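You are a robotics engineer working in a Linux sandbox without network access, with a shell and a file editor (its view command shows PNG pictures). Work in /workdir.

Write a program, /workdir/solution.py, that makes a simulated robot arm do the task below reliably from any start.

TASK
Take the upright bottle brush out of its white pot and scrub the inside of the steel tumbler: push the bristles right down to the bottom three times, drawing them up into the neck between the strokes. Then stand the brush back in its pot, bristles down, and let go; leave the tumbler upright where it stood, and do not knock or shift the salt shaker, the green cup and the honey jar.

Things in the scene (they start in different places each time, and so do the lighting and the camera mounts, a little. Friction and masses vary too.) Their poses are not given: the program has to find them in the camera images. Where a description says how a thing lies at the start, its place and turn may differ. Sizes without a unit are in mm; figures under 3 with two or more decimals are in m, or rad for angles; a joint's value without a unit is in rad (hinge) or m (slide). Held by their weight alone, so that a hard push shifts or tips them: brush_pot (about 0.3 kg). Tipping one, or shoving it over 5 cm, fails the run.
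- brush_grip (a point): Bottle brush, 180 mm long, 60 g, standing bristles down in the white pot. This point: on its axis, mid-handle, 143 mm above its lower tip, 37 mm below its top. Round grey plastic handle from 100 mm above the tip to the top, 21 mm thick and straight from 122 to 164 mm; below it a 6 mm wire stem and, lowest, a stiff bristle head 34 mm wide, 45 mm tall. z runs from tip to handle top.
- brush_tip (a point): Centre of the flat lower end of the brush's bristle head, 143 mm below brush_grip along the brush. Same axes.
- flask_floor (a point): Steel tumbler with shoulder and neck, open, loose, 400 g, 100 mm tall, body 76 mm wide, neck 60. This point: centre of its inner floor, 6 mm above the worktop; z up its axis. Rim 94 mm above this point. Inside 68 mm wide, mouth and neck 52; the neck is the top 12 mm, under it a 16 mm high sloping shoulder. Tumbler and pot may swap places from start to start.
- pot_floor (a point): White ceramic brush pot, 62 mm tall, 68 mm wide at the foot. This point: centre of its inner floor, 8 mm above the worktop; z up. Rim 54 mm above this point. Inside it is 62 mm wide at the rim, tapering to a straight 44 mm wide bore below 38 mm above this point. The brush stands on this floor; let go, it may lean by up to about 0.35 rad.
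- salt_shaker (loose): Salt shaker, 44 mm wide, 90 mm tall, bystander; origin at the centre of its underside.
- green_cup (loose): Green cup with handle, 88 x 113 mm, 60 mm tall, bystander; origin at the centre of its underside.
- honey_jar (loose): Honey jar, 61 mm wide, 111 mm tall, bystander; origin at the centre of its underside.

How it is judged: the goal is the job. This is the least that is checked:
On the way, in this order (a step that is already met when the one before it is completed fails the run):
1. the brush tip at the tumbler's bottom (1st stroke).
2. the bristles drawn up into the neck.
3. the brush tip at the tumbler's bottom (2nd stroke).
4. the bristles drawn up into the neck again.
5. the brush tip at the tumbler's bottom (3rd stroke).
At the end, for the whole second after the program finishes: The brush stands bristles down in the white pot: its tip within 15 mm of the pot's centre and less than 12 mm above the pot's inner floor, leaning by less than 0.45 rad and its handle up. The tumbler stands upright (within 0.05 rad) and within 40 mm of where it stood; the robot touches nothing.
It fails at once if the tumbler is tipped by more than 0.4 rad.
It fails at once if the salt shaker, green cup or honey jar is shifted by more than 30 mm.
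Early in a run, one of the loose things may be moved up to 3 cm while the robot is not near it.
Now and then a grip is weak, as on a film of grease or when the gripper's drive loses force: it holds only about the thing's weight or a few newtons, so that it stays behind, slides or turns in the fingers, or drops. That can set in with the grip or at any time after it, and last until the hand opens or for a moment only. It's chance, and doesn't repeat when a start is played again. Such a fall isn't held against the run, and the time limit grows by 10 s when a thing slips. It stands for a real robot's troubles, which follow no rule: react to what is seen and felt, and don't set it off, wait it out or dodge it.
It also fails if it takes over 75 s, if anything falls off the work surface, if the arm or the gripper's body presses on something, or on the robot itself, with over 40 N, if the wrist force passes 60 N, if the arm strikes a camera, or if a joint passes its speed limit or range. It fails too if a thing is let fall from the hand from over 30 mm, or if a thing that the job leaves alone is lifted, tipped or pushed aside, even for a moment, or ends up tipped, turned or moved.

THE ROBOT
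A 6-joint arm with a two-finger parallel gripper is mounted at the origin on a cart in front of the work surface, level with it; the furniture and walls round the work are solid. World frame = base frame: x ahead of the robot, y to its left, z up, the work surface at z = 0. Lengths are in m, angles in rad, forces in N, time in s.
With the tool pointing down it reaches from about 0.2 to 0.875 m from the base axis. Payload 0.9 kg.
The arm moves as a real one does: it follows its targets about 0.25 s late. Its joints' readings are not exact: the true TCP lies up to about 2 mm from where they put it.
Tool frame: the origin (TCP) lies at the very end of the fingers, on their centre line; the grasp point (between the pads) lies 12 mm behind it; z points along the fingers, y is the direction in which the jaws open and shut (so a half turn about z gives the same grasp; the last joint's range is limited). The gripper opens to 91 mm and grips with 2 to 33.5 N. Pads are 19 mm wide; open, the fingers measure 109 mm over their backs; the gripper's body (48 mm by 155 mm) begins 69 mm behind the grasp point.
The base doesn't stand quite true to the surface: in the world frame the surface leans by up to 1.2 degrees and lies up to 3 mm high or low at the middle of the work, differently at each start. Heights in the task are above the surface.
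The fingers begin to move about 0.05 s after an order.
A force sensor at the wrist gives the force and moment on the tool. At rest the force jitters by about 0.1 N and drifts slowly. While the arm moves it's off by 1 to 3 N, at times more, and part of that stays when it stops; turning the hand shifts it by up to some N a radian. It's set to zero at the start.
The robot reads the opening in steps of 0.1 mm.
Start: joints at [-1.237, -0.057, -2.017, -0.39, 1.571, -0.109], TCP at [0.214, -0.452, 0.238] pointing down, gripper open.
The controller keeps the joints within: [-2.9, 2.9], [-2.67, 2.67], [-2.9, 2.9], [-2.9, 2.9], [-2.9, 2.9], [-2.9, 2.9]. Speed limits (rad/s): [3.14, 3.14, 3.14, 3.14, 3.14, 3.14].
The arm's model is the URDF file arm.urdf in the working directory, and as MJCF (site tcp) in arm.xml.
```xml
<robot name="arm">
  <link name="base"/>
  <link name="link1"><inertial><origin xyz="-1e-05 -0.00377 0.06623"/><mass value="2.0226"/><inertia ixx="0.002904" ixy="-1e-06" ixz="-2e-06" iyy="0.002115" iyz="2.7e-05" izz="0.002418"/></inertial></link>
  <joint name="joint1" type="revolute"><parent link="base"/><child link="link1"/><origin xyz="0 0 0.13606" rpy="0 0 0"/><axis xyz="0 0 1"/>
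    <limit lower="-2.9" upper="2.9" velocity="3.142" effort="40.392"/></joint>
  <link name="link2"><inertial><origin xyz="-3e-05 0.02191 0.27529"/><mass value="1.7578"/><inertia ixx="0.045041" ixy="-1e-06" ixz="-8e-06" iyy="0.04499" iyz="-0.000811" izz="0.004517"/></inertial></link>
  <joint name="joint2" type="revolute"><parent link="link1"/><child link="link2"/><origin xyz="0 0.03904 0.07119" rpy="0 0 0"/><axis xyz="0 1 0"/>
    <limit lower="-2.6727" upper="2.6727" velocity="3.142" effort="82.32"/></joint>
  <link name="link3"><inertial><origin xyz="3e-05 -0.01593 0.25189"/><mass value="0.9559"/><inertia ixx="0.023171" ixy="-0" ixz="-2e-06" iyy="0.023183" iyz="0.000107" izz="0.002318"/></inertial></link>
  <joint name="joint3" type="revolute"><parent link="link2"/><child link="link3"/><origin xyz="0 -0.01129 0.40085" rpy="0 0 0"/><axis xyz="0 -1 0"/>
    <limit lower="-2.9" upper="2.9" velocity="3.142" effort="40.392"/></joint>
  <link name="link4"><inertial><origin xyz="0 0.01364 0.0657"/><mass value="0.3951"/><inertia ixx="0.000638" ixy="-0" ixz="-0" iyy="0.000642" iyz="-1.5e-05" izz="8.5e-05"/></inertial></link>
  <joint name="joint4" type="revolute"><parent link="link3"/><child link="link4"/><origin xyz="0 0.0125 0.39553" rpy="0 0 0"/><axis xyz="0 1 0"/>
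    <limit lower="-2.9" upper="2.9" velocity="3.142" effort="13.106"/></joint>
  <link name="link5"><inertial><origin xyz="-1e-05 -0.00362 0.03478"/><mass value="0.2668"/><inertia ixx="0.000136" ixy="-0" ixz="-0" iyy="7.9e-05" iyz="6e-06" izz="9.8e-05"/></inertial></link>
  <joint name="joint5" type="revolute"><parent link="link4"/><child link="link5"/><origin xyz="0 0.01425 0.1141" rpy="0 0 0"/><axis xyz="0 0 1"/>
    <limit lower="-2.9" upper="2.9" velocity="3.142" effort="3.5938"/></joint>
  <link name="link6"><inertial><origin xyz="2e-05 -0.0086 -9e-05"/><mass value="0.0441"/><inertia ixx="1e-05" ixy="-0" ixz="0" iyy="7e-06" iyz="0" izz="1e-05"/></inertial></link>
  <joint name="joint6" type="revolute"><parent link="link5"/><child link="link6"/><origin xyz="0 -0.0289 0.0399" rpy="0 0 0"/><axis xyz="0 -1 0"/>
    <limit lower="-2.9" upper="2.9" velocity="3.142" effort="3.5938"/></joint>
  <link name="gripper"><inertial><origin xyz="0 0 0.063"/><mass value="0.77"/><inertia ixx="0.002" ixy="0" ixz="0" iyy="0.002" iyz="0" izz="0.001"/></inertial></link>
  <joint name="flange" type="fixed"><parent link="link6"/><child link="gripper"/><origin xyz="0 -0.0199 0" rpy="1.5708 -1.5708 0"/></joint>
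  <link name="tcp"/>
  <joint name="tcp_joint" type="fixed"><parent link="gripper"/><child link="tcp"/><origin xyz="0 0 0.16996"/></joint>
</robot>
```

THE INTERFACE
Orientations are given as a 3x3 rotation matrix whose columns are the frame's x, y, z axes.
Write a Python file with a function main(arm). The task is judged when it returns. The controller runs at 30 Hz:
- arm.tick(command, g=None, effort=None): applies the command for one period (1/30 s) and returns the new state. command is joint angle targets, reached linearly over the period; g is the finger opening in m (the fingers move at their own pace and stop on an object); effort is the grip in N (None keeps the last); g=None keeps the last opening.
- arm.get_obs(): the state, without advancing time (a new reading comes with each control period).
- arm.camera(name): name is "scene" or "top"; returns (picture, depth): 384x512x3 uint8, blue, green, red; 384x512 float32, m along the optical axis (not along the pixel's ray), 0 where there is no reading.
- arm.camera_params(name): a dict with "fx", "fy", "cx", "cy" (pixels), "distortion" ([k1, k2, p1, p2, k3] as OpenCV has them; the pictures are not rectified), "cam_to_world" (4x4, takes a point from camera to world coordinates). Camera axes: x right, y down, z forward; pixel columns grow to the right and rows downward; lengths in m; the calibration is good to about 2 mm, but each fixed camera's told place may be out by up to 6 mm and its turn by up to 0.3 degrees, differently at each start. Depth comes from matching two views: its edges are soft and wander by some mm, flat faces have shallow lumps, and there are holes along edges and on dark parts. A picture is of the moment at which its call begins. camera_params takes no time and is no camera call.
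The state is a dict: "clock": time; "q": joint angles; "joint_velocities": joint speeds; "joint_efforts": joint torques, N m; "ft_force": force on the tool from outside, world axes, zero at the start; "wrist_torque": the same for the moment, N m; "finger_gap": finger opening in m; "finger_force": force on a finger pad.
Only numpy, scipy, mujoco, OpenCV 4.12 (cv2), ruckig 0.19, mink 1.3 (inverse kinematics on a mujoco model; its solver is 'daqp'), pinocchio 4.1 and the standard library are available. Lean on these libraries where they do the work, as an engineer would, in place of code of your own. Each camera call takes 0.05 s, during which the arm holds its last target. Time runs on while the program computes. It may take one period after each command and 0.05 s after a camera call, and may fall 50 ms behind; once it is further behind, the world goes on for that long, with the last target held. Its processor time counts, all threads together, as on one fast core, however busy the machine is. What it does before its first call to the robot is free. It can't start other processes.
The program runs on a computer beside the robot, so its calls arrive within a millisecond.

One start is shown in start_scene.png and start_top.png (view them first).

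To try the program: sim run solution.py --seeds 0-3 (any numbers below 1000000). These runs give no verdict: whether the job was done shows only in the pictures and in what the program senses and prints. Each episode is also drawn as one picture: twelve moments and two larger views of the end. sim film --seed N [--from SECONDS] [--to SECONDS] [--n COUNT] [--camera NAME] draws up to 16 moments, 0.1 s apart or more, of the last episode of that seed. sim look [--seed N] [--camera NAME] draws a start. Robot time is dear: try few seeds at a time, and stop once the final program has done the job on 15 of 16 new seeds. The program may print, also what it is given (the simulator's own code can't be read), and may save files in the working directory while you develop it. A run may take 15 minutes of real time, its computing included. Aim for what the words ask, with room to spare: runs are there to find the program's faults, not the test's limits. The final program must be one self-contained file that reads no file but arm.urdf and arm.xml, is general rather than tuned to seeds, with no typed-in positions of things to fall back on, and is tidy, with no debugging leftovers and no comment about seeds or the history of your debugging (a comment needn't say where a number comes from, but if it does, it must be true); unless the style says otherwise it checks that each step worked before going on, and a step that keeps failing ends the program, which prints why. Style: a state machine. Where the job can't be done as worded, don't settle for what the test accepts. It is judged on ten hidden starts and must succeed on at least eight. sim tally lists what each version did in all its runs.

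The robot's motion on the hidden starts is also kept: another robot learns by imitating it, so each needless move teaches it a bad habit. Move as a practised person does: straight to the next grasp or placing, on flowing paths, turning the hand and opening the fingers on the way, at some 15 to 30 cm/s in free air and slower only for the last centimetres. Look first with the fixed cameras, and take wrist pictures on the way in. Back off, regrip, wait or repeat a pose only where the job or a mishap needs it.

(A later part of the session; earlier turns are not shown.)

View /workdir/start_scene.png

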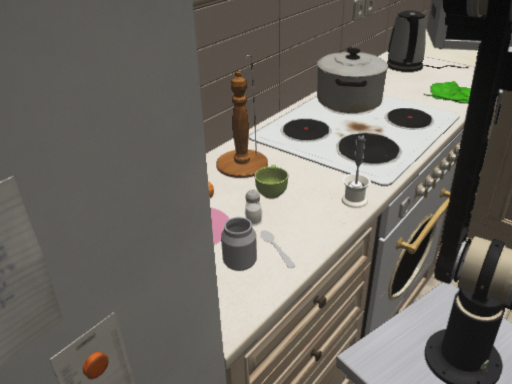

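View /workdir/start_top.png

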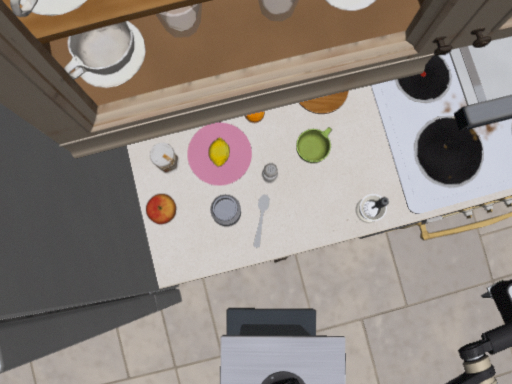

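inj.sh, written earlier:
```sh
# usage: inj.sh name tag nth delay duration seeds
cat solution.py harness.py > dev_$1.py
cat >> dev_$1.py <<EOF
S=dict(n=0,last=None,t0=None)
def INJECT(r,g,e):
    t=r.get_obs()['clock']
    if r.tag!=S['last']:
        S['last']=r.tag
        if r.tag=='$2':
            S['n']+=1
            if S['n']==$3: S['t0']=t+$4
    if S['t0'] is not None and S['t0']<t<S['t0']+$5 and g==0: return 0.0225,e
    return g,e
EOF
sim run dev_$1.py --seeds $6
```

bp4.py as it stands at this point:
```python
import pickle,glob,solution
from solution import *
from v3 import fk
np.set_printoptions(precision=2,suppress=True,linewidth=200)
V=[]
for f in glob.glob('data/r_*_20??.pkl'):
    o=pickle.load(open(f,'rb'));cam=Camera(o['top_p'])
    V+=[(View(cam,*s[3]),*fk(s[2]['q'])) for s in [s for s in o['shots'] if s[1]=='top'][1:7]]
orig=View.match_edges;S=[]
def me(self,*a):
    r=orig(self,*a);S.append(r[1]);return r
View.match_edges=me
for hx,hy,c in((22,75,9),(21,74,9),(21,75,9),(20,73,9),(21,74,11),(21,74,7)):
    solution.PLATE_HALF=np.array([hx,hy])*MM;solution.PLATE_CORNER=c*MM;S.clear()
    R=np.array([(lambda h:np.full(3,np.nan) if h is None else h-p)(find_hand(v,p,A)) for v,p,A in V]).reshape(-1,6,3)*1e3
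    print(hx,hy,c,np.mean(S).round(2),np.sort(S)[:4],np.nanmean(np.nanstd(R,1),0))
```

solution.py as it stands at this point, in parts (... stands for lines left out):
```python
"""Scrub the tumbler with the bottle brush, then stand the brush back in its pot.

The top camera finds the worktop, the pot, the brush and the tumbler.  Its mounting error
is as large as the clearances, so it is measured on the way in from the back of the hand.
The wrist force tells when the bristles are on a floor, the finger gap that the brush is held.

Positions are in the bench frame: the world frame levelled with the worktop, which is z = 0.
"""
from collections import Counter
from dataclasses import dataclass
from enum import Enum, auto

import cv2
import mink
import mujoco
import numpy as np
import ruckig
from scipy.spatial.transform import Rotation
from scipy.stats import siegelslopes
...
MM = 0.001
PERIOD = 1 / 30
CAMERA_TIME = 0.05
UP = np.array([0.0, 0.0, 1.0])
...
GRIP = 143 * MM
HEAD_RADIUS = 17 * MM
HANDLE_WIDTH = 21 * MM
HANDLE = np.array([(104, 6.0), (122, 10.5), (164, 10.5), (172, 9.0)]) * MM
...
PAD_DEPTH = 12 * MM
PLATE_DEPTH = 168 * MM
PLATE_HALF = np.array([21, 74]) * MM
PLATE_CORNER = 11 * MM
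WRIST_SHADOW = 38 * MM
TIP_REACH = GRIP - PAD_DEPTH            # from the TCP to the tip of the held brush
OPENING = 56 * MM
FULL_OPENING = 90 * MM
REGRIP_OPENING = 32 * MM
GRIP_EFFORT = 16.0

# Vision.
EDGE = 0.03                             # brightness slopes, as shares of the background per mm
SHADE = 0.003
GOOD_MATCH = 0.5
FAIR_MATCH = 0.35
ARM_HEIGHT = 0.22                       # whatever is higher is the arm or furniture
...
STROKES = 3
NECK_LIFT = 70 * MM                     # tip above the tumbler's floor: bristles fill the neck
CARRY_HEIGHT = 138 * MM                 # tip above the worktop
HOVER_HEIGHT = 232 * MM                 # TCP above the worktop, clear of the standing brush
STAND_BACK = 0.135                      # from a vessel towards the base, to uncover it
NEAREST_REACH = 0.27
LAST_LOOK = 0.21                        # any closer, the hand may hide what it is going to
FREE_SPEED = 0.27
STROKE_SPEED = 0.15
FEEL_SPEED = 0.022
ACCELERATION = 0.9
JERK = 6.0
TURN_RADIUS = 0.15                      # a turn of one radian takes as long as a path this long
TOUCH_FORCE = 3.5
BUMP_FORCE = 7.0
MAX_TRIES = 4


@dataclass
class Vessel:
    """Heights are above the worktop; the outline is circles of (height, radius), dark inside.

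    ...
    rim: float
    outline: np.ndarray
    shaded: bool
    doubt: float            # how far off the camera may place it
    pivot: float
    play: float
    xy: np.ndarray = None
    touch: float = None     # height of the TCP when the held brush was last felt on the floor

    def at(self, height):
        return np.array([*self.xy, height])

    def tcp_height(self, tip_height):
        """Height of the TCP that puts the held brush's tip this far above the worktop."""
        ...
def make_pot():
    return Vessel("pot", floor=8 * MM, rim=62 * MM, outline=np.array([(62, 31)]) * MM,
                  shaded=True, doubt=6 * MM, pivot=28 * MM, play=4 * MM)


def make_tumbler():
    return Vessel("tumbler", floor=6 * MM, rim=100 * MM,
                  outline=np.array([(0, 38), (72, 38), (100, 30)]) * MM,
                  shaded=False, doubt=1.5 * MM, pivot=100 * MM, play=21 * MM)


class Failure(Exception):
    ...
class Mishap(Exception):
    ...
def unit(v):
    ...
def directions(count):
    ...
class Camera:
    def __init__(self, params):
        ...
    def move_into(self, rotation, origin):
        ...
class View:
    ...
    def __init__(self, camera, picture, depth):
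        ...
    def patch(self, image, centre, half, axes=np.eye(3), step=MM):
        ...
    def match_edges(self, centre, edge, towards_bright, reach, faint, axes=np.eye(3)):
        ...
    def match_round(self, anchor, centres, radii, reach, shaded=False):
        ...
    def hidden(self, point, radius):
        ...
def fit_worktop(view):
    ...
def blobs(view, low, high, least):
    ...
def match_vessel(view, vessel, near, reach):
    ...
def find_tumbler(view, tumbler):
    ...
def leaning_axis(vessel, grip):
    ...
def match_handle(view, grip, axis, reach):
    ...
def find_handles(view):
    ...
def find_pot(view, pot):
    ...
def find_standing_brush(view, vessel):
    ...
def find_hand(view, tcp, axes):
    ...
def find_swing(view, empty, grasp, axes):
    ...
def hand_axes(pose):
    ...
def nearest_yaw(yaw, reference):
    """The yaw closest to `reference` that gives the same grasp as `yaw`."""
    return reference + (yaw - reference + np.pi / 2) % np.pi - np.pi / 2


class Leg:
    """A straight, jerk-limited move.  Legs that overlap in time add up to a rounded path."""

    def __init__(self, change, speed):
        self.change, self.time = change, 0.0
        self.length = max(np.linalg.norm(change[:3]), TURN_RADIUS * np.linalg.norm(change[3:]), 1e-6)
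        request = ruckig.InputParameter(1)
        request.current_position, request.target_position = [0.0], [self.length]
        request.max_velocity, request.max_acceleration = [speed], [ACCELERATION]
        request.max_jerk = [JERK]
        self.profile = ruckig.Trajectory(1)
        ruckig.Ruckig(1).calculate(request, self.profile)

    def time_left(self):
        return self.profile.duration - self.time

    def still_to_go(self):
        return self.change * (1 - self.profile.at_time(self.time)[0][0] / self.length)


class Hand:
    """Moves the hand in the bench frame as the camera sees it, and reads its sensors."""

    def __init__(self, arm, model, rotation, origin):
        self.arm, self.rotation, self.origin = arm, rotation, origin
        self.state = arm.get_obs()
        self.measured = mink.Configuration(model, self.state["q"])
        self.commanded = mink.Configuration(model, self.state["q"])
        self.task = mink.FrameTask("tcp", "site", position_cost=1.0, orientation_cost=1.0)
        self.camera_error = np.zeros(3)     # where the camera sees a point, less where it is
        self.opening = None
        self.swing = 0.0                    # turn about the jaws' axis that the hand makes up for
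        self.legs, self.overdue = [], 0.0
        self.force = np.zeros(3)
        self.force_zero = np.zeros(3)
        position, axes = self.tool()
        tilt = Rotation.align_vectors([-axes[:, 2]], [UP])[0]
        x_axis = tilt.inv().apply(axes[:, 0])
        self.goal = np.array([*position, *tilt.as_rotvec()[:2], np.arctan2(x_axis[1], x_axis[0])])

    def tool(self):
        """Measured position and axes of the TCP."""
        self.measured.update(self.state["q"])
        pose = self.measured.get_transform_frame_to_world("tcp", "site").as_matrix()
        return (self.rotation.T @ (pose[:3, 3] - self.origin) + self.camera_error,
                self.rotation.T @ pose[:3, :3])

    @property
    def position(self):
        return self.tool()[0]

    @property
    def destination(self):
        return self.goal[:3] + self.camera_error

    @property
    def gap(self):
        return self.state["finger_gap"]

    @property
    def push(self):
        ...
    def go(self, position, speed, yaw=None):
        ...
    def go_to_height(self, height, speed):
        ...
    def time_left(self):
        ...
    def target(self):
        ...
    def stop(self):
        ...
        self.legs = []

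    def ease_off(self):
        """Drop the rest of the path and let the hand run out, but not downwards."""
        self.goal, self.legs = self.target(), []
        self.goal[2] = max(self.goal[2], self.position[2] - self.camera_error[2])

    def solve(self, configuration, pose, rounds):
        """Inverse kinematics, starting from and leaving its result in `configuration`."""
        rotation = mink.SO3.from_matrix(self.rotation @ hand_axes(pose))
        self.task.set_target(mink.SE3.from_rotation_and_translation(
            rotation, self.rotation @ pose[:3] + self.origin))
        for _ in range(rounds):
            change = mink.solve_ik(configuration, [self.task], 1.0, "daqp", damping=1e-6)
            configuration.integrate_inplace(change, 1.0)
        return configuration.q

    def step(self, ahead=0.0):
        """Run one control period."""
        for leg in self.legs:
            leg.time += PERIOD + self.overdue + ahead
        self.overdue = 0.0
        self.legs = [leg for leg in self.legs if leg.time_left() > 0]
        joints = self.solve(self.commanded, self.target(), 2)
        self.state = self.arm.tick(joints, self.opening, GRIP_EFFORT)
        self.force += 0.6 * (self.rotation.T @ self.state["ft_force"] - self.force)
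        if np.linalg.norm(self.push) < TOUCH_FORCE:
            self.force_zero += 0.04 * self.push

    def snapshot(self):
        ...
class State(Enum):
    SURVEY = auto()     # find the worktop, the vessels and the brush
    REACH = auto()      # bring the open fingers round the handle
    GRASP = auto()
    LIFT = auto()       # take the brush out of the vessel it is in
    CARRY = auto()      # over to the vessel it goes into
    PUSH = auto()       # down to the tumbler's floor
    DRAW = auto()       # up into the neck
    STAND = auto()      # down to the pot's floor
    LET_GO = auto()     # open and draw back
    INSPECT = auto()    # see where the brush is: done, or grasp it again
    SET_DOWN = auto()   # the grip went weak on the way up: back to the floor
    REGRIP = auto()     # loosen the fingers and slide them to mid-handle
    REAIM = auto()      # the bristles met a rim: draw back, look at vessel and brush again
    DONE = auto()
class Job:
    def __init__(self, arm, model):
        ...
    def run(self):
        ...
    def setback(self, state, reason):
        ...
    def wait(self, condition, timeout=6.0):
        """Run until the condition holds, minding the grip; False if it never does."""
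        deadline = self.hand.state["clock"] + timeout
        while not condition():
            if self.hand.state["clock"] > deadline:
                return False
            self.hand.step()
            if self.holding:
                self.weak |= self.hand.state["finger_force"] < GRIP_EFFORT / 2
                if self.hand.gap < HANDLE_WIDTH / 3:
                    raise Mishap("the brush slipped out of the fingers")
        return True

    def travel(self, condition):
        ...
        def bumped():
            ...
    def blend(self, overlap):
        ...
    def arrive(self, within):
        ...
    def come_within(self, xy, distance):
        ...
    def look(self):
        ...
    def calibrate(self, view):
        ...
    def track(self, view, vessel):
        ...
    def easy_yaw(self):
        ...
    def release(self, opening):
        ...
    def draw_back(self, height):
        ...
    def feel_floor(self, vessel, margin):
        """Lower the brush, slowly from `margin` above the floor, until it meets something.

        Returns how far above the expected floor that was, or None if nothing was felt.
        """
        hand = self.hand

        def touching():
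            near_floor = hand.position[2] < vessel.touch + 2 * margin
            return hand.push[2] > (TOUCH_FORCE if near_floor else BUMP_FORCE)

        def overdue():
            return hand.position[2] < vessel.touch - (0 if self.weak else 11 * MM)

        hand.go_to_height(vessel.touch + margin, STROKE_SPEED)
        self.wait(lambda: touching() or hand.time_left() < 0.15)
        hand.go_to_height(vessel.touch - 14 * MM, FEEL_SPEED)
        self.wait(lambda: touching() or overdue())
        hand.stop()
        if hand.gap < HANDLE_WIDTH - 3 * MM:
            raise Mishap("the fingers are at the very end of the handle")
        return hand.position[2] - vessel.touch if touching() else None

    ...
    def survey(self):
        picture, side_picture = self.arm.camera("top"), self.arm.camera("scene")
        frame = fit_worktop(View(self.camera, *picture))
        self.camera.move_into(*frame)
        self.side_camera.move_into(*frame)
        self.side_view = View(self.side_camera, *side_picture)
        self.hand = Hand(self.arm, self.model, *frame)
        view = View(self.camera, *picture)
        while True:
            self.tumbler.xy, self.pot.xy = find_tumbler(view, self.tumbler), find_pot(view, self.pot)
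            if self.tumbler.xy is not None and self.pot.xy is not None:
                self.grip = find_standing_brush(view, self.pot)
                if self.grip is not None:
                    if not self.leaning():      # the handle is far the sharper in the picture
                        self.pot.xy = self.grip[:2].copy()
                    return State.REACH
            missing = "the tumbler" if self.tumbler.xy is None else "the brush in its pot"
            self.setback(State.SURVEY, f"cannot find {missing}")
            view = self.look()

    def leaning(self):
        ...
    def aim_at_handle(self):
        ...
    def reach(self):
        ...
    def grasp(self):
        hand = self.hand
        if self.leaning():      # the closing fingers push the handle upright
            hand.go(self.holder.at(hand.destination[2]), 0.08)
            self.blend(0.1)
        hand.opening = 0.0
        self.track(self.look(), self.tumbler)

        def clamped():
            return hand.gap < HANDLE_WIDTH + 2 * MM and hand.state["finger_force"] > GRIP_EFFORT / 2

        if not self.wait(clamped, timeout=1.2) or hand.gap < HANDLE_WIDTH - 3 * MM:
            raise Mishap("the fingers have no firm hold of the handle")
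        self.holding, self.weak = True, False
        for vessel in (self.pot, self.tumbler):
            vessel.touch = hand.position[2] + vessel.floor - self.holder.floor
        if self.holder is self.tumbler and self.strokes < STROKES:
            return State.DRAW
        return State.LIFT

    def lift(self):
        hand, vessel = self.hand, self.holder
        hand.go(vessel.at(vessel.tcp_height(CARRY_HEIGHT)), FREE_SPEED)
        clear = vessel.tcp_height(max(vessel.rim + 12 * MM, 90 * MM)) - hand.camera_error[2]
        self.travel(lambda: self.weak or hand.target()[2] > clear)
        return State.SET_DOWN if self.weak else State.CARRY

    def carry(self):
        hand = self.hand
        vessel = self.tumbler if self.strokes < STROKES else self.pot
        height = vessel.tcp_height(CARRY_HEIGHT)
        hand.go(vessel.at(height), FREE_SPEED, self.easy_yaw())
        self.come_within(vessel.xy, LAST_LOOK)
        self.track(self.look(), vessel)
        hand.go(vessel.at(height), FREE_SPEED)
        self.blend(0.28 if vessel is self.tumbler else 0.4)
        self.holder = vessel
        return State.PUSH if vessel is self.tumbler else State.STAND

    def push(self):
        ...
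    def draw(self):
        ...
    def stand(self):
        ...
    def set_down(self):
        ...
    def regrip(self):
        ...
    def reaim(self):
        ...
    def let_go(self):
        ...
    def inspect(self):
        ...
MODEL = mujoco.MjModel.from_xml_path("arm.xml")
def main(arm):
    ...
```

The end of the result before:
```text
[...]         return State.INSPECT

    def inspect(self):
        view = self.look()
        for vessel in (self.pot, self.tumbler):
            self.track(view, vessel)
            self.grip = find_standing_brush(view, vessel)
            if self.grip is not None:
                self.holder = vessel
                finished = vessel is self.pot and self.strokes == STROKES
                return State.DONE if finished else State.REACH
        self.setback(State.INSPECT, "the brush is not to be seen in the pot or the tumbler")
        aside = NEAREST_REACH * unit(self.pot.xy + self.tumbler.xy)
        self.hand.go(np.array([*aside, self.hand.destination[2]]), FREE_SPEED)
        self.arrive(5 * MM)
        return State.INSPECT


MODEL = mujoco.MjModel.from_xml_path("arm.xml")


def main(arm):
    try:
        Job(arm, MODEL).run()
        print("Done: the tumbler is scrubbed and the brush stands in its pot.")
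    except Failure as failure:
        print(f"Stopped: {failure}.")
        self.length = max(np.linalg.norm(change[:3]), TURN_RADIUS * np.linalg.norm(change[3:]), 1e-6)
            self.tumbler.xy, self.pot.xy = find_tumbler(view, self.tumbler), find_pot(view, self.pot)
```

```bash
cd /workdir; python3 - <<'E'
import pickle,glob,numpy as np
N=[];M=[]
for f in glob.glob('data/r_*_20??.pkl')+glob.glob('data/r_*_14??.pkl'):
    L=pickle.load(open(f,'rb'))['log'];z0=min(l['pos'][2] for l in L if l['tag']=='PUSH')
    N+=[l['push'][2] for l in L if l['tag']=='PUSH' and .002<l['pos'][2]-z0<.018];M+=[l['push'][2] for l in L if l['tag'] in('PUSH','STAND') and l['pos'][2]-z0>.018]
print(len(N),np.std(N),np.max(N),len(M),np.std(M),np.max(M))
s=open('solution.py').read()
def rep(a,b):
    global s
    assert s.count(a)==1,a
    s=s.replace(a,b)
rep('GRIP_EFFORT = 16.0','GRIP_EFFORT = 22.0')
rep('''        self.length = max(np.linalg.norm(change[:3]), TURN_RADIUS * np.linalg.norm(change[3:]), 1e-6)
''','''        distance, turn = np.linalg.norm(change[:3]), np.linalg.norm(change[3:])
        self.length = max(distance, TURN_RADIUS * turn, 1e-6)
''')
rep('''            self.tumbler.xy, self.pot.xy = find_tumbler(view, self.tumbler), find_pot(view, self.pot)
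''','''            self.tumbler.xy = find_tumbler(view, self.tumbler)
            self.pot.xy = find_pot(view, self.pot)
''')
a=s.index('    def solve(');b=s.index('    def step(')
s=s[:a]+'''    def joints_for(self, pose):
        """Inverse kinematics, starting from the last command."""
        rotation = mink.SO3.from_matrix(self.rotation @ hand_axes(pose))
        self.task.set_target(mink.SE3.from_rotation_and_translation(
            rotation, self.rotation @ pose[:3] + self.origin))
        for _ in range(2):
            change = mink.solve_ik(self.commanded, [self.task], 1.0, "daqp", damping=1e-6)
            self.commanded.integrate_inplace(change, 1.0)
        return self.commanded.q

'''+s[b:]
rep('''        joints = self.solve(self.commanded, self.target(), 2)
        self.state = self.arm.tick(joints, self.opening, GRIP_EFFORT)
''','''        self.state = self.arm.tick(self.joints_for(self.target()), self.opening, GRIP_EFFORT)
''')
rep('''    @property
    def gap(self):
        return self.state["finger_gap"]
''','''    @property
    def lead(self):
        """The place that is commanded now; the arm gets there a little later."""
        return self.target()[:3] + self.camera_error

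    @property
    def gap(self):
        return self.state["finger_gap"]

    @property
    def firm(self):
        return self.state["finger_force"] > GRIP_EFFORT / 2
''')
rep('self.weak |= self.hand.state["finger_force"] < GRIP_EFFORT / 2','self.weak |= not self.hand.firm')
a=s.index('''
        def clamped():''');b=s.index('        self.holding, self.weak = True')
s=s[:a]+'''        self.wait(lambda: hand.gap < HANDLE_WIDTH + 2 * MM, timeout=1.2)
        self.wait(lambda: hand.firm, timeout=0.3)
        if abs(hand.gap - HANDLE_WIDTH) > 2.5 * MM:
            raise Mishap("the fingers have not closed on the handle")
        if not hand.firm:
            self.setback(State.GRASP, "the grip is weak")
            return State.REGRIP
'''+s[b:]
rep('''90 * MM)) - hand.camera_error[2]
        self.travel(lambda: self.weak or hand.target()[2] > clear)''','''90 * MM))
        self.travel(lambda: self.weak or hand.lead[2] > clear)''')
rep('''        self.come_within(vessel.xy, LAST_LOOK)
''','''
        def under_way():
            return vessel is self.holder or np.linalg.norm(hand.lead[:2] - self.holder.xy) > 15 * MM

        self.travel(lambda: self.weak or under_way())
        if not under_way():
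            return State.SET_DOWN
        self.come_within(vessel.xy, LAST_LOOK)
''')
rep('hand.go_to_height(vessel.touch + margin, STROKE_SPEED)','hand.go(vessel.at(vessel.touch + margin), STROKE_SPEED)')
rep('''        def overdue():
            return hand.position[2] < vessel.touch - (0''','''        def too_deep():
            return hand.position[2] < vessel.touch - (0''')
rep('touching() or overdue()','touching() or too_deep()')
rep('''    name: str
''','');rep('Vessel("pot", ','Vessel(');rep('Vessel("tumbler", ','Vessel(')
rep('''The wrist force tells when the bristles are on a floor, the finger gap that the brush is held.
''','''The wrist force tells when the bristles are on a floor; the fingers' gap and force tell whether
the brush is held.  The scene camera shows if a knock has turned the brush in the fingers.
''')
rep("# height of the TCP when the held brush was last felt on the floor","# height of the TCP when the held brush is on the floor")
open('solution.py','w').write(s)
E
sed -i "s/ves.name\[0\]/'p' if ves is job.pot else 't'/" harness.py
sed -i "s/notes.append('%s%s'%('p' if ves is job.pot else 't',/notes.append('%s%s'%(('p' if ves is job.pot else 't'),/" harness.py
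mk(){ cat solution.py harness.py - > dev_$1.py; }
mk W <<'E'
S=dict(last=None,n=Counter(),t0=None)
def INJECT(r,g,e):
    t=r.get_obs()['clock']
    if r.tag!=S['last']:
        S['last']=r.tag;S['n'][r.tag]+=1
        d={('GRASP',1):.01,('CARRY',1):.08,('CARRY',2):.6,('CARRY',3):.1}.get((r.tag,S['n'][r.tag]))
        if d: S['t0']=t+d
    if g>0 and S['t0'] and t>S['t0']+.1: S['t0']=None
    return g,(2.5 if S['t0'] and t>S['t0'] else e)
E
mk R <<'E'
_t=Job.track;K=set()
def track(self,v,ves):
    _t(self,v,ves)
    if self.holding and id(ves) not in K: K.add(id(ves));ves.xy=ves.xy+[-.02,.01]
Job.track=track
_f=find_swing
def find_swing(*a):
    r=_f(*a);print('swing',r);return r
E
cat solution.py harness.py > dev.py
(sim run dev_W.py --seeds 30-30 & sim run dev_R.py --seeds 31-31 & sim run dev.py --seeds 24-24; wait) | grep -v -e drawn
```

```text
374 0.3951907319095601 0.7872855276912987 1424 0.5821827346411761 1.7973910519267156
seed 24: ran (18.1 s)
  peaks (forces smoothed over 0.04 s; joint_speed as a share of its limit): {'wrist_N': 9.55, 'joint_speed': 0.22}
  printed:
    DONE
    SURVEY 0.0 | REACH 0.1 | GRASP 2.9 | LIFT 3.2 | CARRY 3.8 | PUSH 5.2 | DRAW 7.0 | PUSH 7.9 | DRAW 9.1 | PUSH 9.9 | LIFT 11.1 | CARRY 11.7 | STAND 13.1 | LET_GO 14.8 | INSPECT 16.7
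    cal[-2.4  8.8  3.2] p- cal[-4.3  9.2  4.8] t- t- floor -1.1 floor -0.0 floor 0.0 p- floor -0.0 p-
    pot [ 487.9 -142.3] tum [438.4 206. ] grip-pot [-1.2 -0.6]
    long dts [83. 83. 83. 83. 83.]
    data/r_487_2318.pkl
1 run
seed 30: ran (28.08 s)
  peaks (forces smoothed over 0.04 s; joint_speed as a share of its limit): {'wrist_N': 10.21, 'joint_speed': 0.24}
  printed:
    GRASP: the grip is weak
    SET_DOWN: the grip has gone weak
    SET_DOWN: the grip has gone weak
    PUSH: the brush is sliding in the fingers
    SET_DOWN: the grip has gone weak
    DONE
    SURVEY 0.0 | REACH 0.1 | GRASP 3.9 | REGRIP 4.5 | GRASP 4.7 | LIFT 4.9 | SET_DOWN 5.1 | REGRIP 5.7 | GRASP 6.1 | LIFT 6.2 | CARRY 6.8 | SET_DOWN 6.9 | REGRIP 7.9 | GRASP 8.3 | LIFT 8.5 | CARRY 9.0 | PUSH 10.2 | REGRIP 11.9 | GRASP 12.4 | DRAW 12.6 | PUSH 13.4 | DRAW 14.7 | PUSH 15.5 | DRAW 16.7 | PUSH 17.6 | LIFT 18.8 | CARRY 19.4 | SET_DOWN 19.6 | REGRIP 20.8 | GRASP 21.2 | LIFT 21.4 | CARRY 22.0 | STAND 23.1 | LET_GO 24.8 | INSPECT 26.7
    cal[-6.3 -5.6 -2.6] p- cal[-6.5 -3.2 -3. ] t- t- floor 0.4 t- floor None t- t- floor None t- floor -0.1 floor 0.0 floor -0.0 floor None t- p- floor -0.2 p-
    pot [447.8 181.8] tum [430.9 -88.8] grip-pot [5. 0.]
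    long dts [83. 83. 83. 83. 83. 83. 83. 83. 83. 83.]
    data/r_447_2317.pkl
seed 31: ran (22.95 s)
  peaks (forces smoothed over 0.04 s; joint_speed as a share of its limit): {'wrist_N': 17.12, 'joint_speed': 0.33}
  printed:
    SET_DOWN: the grip has gone weak
    SET_DOWN: the grip has gone weak
    PUSH: the bristles met the tumbler's rim
    swing -0.16514867741462683
    DONE
    SURVEY 0.0 | REACH 0.1 | GRASP 3.0 | LIFT 3.4 | SET_DOWN 3.5 | REGRIP 3.6 | GRASP 3.9 | LIFT 4.0 | SET_DOWN 4.5 | REGRIP 4.9 | GRASP 5.7 | LIFT 5.9 | CARRY 6.4 | PUSH 7.5 | REAIM 8.2 | CARRY 9.7 | PUSH 10.4 | DRAW 12.2 | PUSH 13.1 | DRAW 14.2 | PUSH 15.1 | LIFT 16.3 | CARRY 16.9 | STAND 17.9 | LET_GO 19.7 | INSPECT 21.6
    cal[2.5 4.5 6. ] p- cal[1.5 4.1 7.5] t- floor None t- floor 16.0 t- t[-20.  10.] floor 93.1 cal[3.6 2.1 6. ] t[20.  -9.9] t- floor -1.4 floor -0.0 floor 0.0 p[-20.  10.] floor -1.2 p[ 9.7 -2.3]
    pot [ 551.5 -146.4] tum [456.3  65.4] grip-pot [-8.3  6.2]
    long dts [ 83.  83.  83.  83.  83.  83. 133.  83.  83.]
    data/r_551_2321.pkl
1 run
1 run
```

```bash
cd /workdir; sed -i 's/^MAX_TRIES = 4/MAX_TRIES = 5/' solution.py; awk 'length>100' solution.py; sim run solution.py --seeds 100-107
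```

```text
seed 100: ran (18.0 s)
  peaks (forces smoothed over 0.04 s; joint_speed as a share of its limit): {'wrist_N': 9.79, 'joint_speed': 0.24}
  printed:
    Done: the tumbler is scrubbed and the brush stands in its pot.
seed 101: ran (17.97 s)
  peaks (forces smoothed over 0.04 s; joint_speed as a share of its limit): {'wrist_N': 9.57, 'joint_speed': 0.23}
  printed:
    Done: the tumbler is scrubbed and the brush stands in its pot.
seed 102: ran (18.33 s)
  peaks (forces smoothed over 0.04 s; joint_speed as a share of its limit): {'wrist_N': 10.15, 'joint_speed': 0.25}
  printed:
    Done: the tumbler is scrubbed and the brush stands in its pot.
seed 103: ran (17.5 s)
  peaks (forces smoothed over 0.04 s; joint_speed as a share of its limit): {'wrist_N': 9.49, 'joint_speed': 0.22}
  printed:
    Done: the tumbler is scrubbed and the brush stands in its pot.
seed 104: ran (18.8 s)
  peaks (forces smoothed over 0.04 s; joint_speed as a share of its limit): {'wrist_N': 9.16, 'joint_speed': 0.26}
  printed:
    Done: the tumbler is scrubbed and the brush stands in its pot.
seed 105: ran (17.77 s)
  peaks (forces smoothed over 0.04 s; joint_speed as a share of its limit): {'wrist_N': 9.22, 'joint_speed': 0.23}
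  printed:
    Done: the tumbler is scrubbed and the brush stands in its pot.
seed 106: ran (17.9 s)
  peaks (forces smoothed over 0.04 s; joint_speed as a share of its limit): {'wrist_N': 8.96, 'joint_speed': 0.22}
  printed:
    Done: the tumbler is scrubbed and the brush stands in its pot.
seed 107: ran (19.87 s)
  peaks (forces smoothed over 0.04 s; joint_speed as a share of its limit): {'wrist_N': 9.36, 'joint_speed': 0.23}
  printed:
    SET_DOWN: the grip has gone weak
    SET_DOWN: the grip has gone weak
    Done: the tumbler is scrubbed and the brush stands in its pot.
seed 100 drawn, picture: /workdir/pics/film_48_100.png
seed 101 drawn, picture: /workdir/pics/film_48_101.png
seed 102 drawn, picture: /workdir/pics/film_48_102.png
seed 103 drawn, picture: /workdir/pics/film_48_103.png
seed 104 drawn, picture: /workdir/pics/film_48_104.png
seed 105 drawn, picture: /workdir/pics/film_48_105.png
seed 106 drawn, picture: /workdir/pics/film_48_106.png
seed 107 drawn, picture: /workdir/pics/film_48_107.png
8 run
```

```bash
cd /workdir; sim run solution.py --seeds 108-115 | grep -v drawn; cat > sheet.py <<'E'
import cv2,glob,numpy as np,re
fs=sorted([f for f in glob.glob('pics/film_*_1??.png')],key=lambda f:f[-7:])
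T=[]
for f in fs:
    im=cv2.imread(f);a=cv2.resize(im[60:180,110:230],(240,240),interpolation=2);b=im[675+120:675+360,220+600:460+600];c=im[675+130:675+370,160:480]
    t=np.hstack([a,b,c]);cv2.putText(t,f[-7:-4],(3,20),0,.7,(0,255,255),2);T.append(t)
for n,k in(('d',0),('t',8)): cv2.imwrite(n+'.png',np.vstack([np.hstack(T[i:i+2]) for i in range(k,k+8,2)]))
E
python3 sheet.py
```

View /workdir/d.png

View /workdir/t.png

```text
seed 108: ran (17.77 s)
  peaks (forces smoothed over 0.04 s; joint_speed as a share of its limit): {'wrist_N': 10.01, 'joint_speed': 0.26}
  printed:
    Done: the tumbler is scrubbed and the brush stands in its pot.
seed 109: ran (16.8 s)
  peaks (forces smoothed over 0.04 s; joint_speed as a share of its limit): {'wrist_N': 9.46, 'joint_speed': 0.22}
  printed:
    Done: the tumbler is scrubbed and the brush stands in its pot.
seed 110: ran (18.0 s)
  peaks (forces smoothed over 0.04 s; joint_speed as a share of its limit): {'wrist_N': 9.68, 'joint_speed': 0.23}
  printed:
    Done: the tumbler is scrubbed and the brush stands in its pot.
seed 111: ran (19.17 s)
  peaks (forces smoothed over 0.04 s; joint_speed as a share of its limit): {'wrist_N': 9.14, 'joint_speed': 0.24}
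  printed:
    Done: the tumbler is scrubbed and the brush stands in its pot.
seed 112: ran (18.27 s)
  peaks (forces smoothed over 0.04 s; joint_speed as a share of its limit): {'wrist_N': 10.24, 'joint_speed': 0.24}
  printed:
    Done: the tumbler is scrubbed and the brush stands in its pot.
seed 113: ran (20.02 s)
  peaks (forces smoothed over 0.04 s; joint_speed as a share of its limit): {'wrist_N': 9.61, 'joint_speed': 0.26}
  printed:
    SET_DOWN: the grip has gone weak
    Done: the tumbler is scrubbed and the brush stands in its pot.
seed 114: ran (17.67 s)
  peaks (forces smoothed over 0.04 s; joint_speed as a share of its limit): {'wrist_N': 8.92, 'joint_speed': 0.22}
  printed:
    Done: the tumbler is scrubbed and the brush stands in its pot.
seed 115: ran (17.37 s)
  peaks (forces smoothed over 0.04 s; joint_speed as a share of its limit): {'wrist_N': 9.5, 'joint_speed': 0.24}
  printed:
    Done: the tumbler is scrubbed and the brush stands in its pot.
8 run
```

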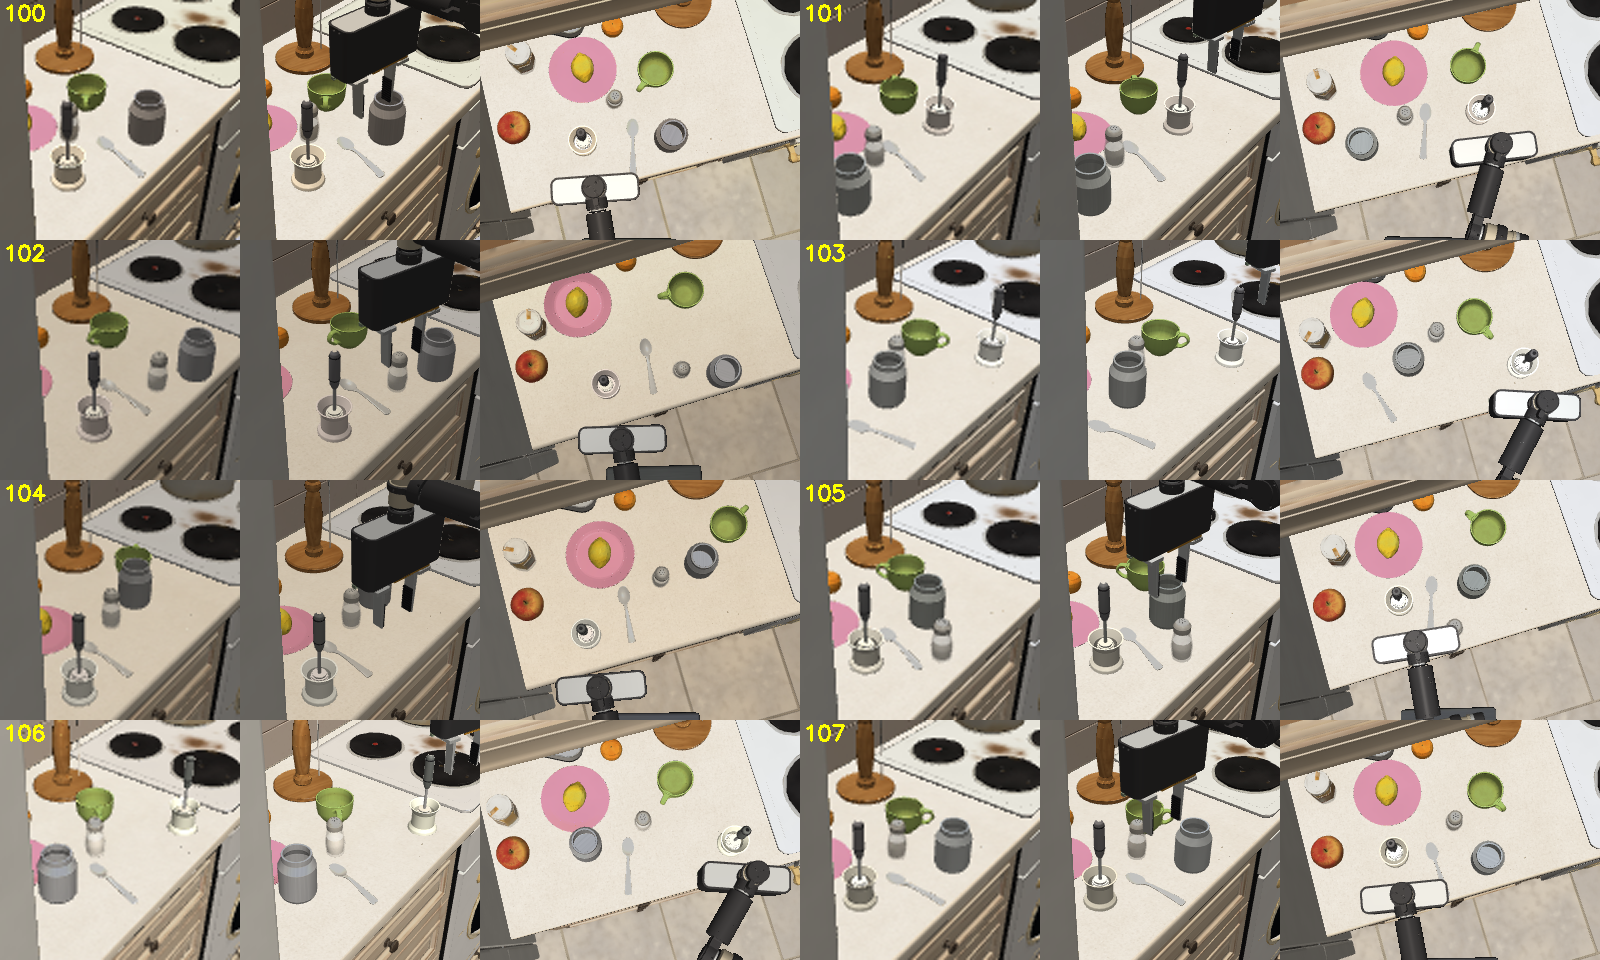

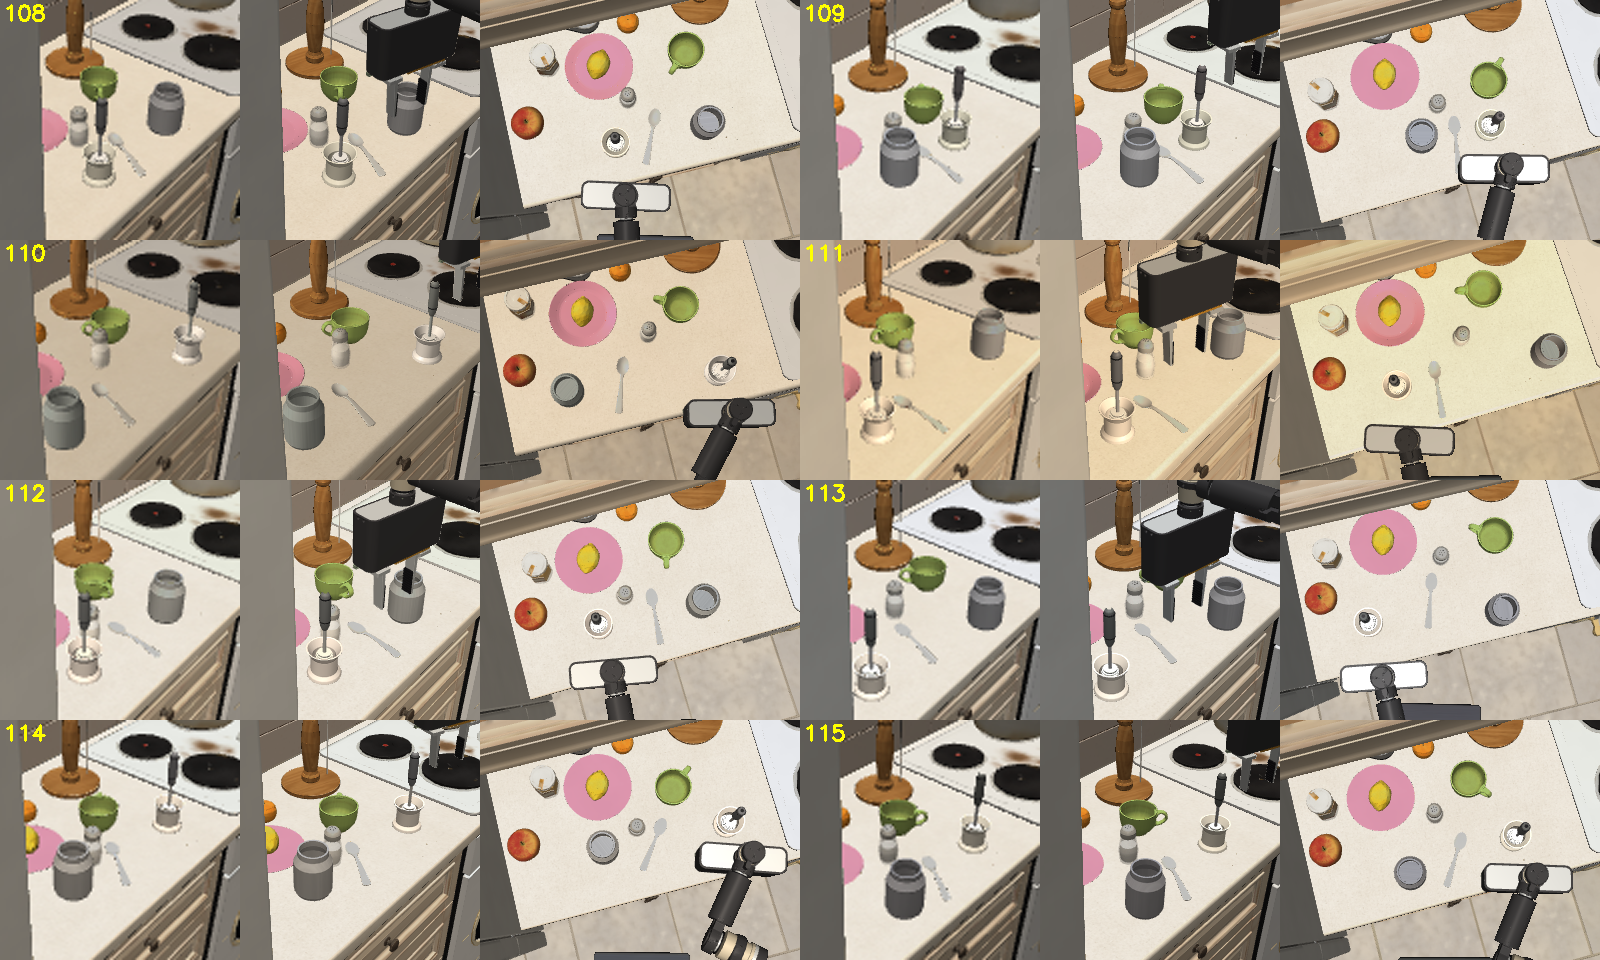

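```bash
cd /workdir; sim film --seed 110 --from 5.6 --to 11.6 --n 16 --camera scene; sim tally solution.py | tail -8; mkdir -p devtools; mv cap*.py dev_*.py dev.py v*.py bp*.py tv.py tp.py pl.py old.py harness.py inj.sh lean.txt sheet.py data d.png t.png s.png devtools/; rm -rf __pycache__; ls; grep -n -i -e seed -e debug -e 'open(' solution.py
```

```text
picture: /workdir/pics/part_1_110.png
version 12, dev_L.py: 1 runs, on seeds 9; peak wrist force 9 N, highest fall 0 mm, largest shift of a thing to be left alone 0 mm
version 13, dev_L2.py: 1 runs, on seeds 11; peak wrist force 10 N, highest fall 0 mm, largest shift of a thing to be left alone 1 mm
version 14, dev_R.py: 2 runs, on seeds 1,10; peak wrist force 19 N, highest fall 4 mm, largest shift of a thing to be left alone 0 mm
version 15, dev.py: 8 runs, on seeds 20-27; peak wrist force 10 N, highest fall 0 mm, largest shift of a thing to be left alone 1 mm
version 16, dev.py: 1 runs, on seeds 24; peak wrist force 10 N, highest fall 0 mm, largest shift of a thing to be left alone 0 mm
version 17, dev_W.py: 1 runs, on seeds 30; peak wrist force 10 N, highest fall 0 mm, largest shift of a thing to be left alone 1 mm
version 18, dev_R.py: 1 runs, on seeds 31; peak wrist force 17 N, highest fall 0 mm, largest shift of a thing to be left alone 0 mm
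version 19, solution.py as it stands: 16 runs, on seeds 100-115; peak wrist force 10 N, highest fall 0 mm, largest shift of a thing to be left alone 2 mm
arm.urdf
arm.xml
devtools
pics
solution.py
start_scene.png
start_top.png
```

View /workdir/pics/part_1_110.png

```bash
cd /workdir; sim tally
```

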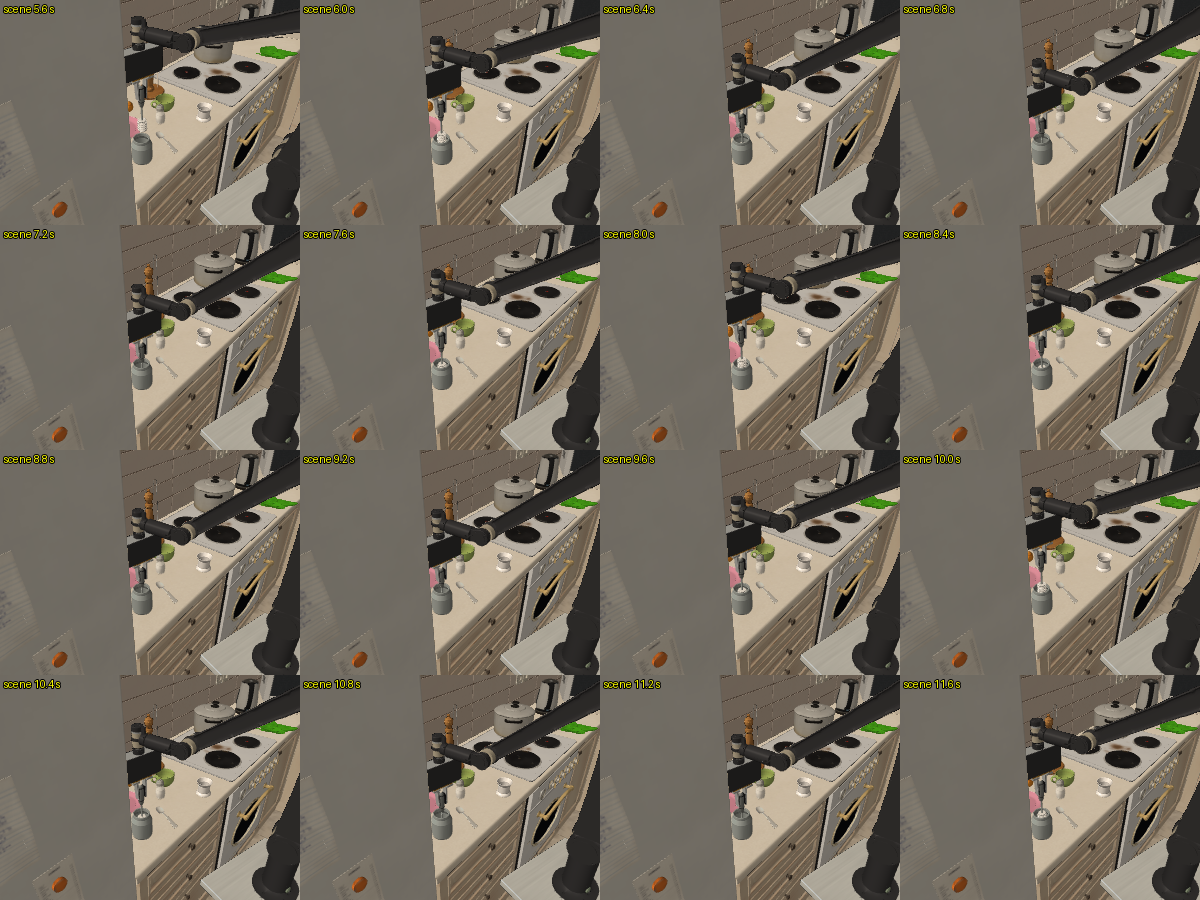

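```text
versions 1-7: 21 runs
version 8, dev_R.py: 1 runs, on seeds 10; peak wrist force 18 N, highest fall 0 mm, largest shift of a thing to be left alone 0 mm
version 9, dev_L.py: 1 runs, on seeds 9; peak wrist force 6 N, highest fall 0 mm, largest shift of a thing to be left alone 1 mm
version 10, dev_W.py: 1 runs, on seeds 8; peak wrist force 10 N, highest fall 0 mm, largest shift of a thing to be left alone 0 mm
version 11, dev_R.py: 1 runs, on seeds 10; peak wrist force 18 N, highest fall 626 mm, largest shift of a thing to be left alone 0 mm
version 12, dev_L.py: 1 runs, on seeds 9; peak wrist force 9 N, highest fall 0 mm, largest shift of a thing to be left alone 0 mm
version 13, dev_L2.py: 1 runs, on seeds 11; peak wrist force 10 N, highest fall 0 mm, largest shift of a thing to be left alone 1 mm
version 14, dev_R.py: 2 runs, on seeds 1,10; peak wrist force 19 N, highest fall 4 mm, largest shift of a thing to be left alone 0 mm
version 15, dev.py: 8 runs, on seeds 20-27; peak wrist force 10 N, highest fall 0 mm, largest shift of a thing to be left alone 1 mm
version 16, dev.py: 1 runs, on seeds 24; peak wrist force 10 N, highest fall 0 mm, largest shift of a thing to be left alone 0 mm
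version 17, dev_W.py: 1 runs, on seeds 30; peak wrist force 10 N, highest fall 0 mm, largest shift of a thing to be left alone 1 mm
version 18, dev_R.py: 1 runs, on seeds 31; peak wrist force 17 N, highest fall 0 mm, largest shift of a thing to be left alone 0 mm
version 19, solution.py as it stands: 16 runs, on seeds 100-115; peak wrist force 10 N, highest fall 0 mm, largest shift of a thing to be left alone 2 mm
```

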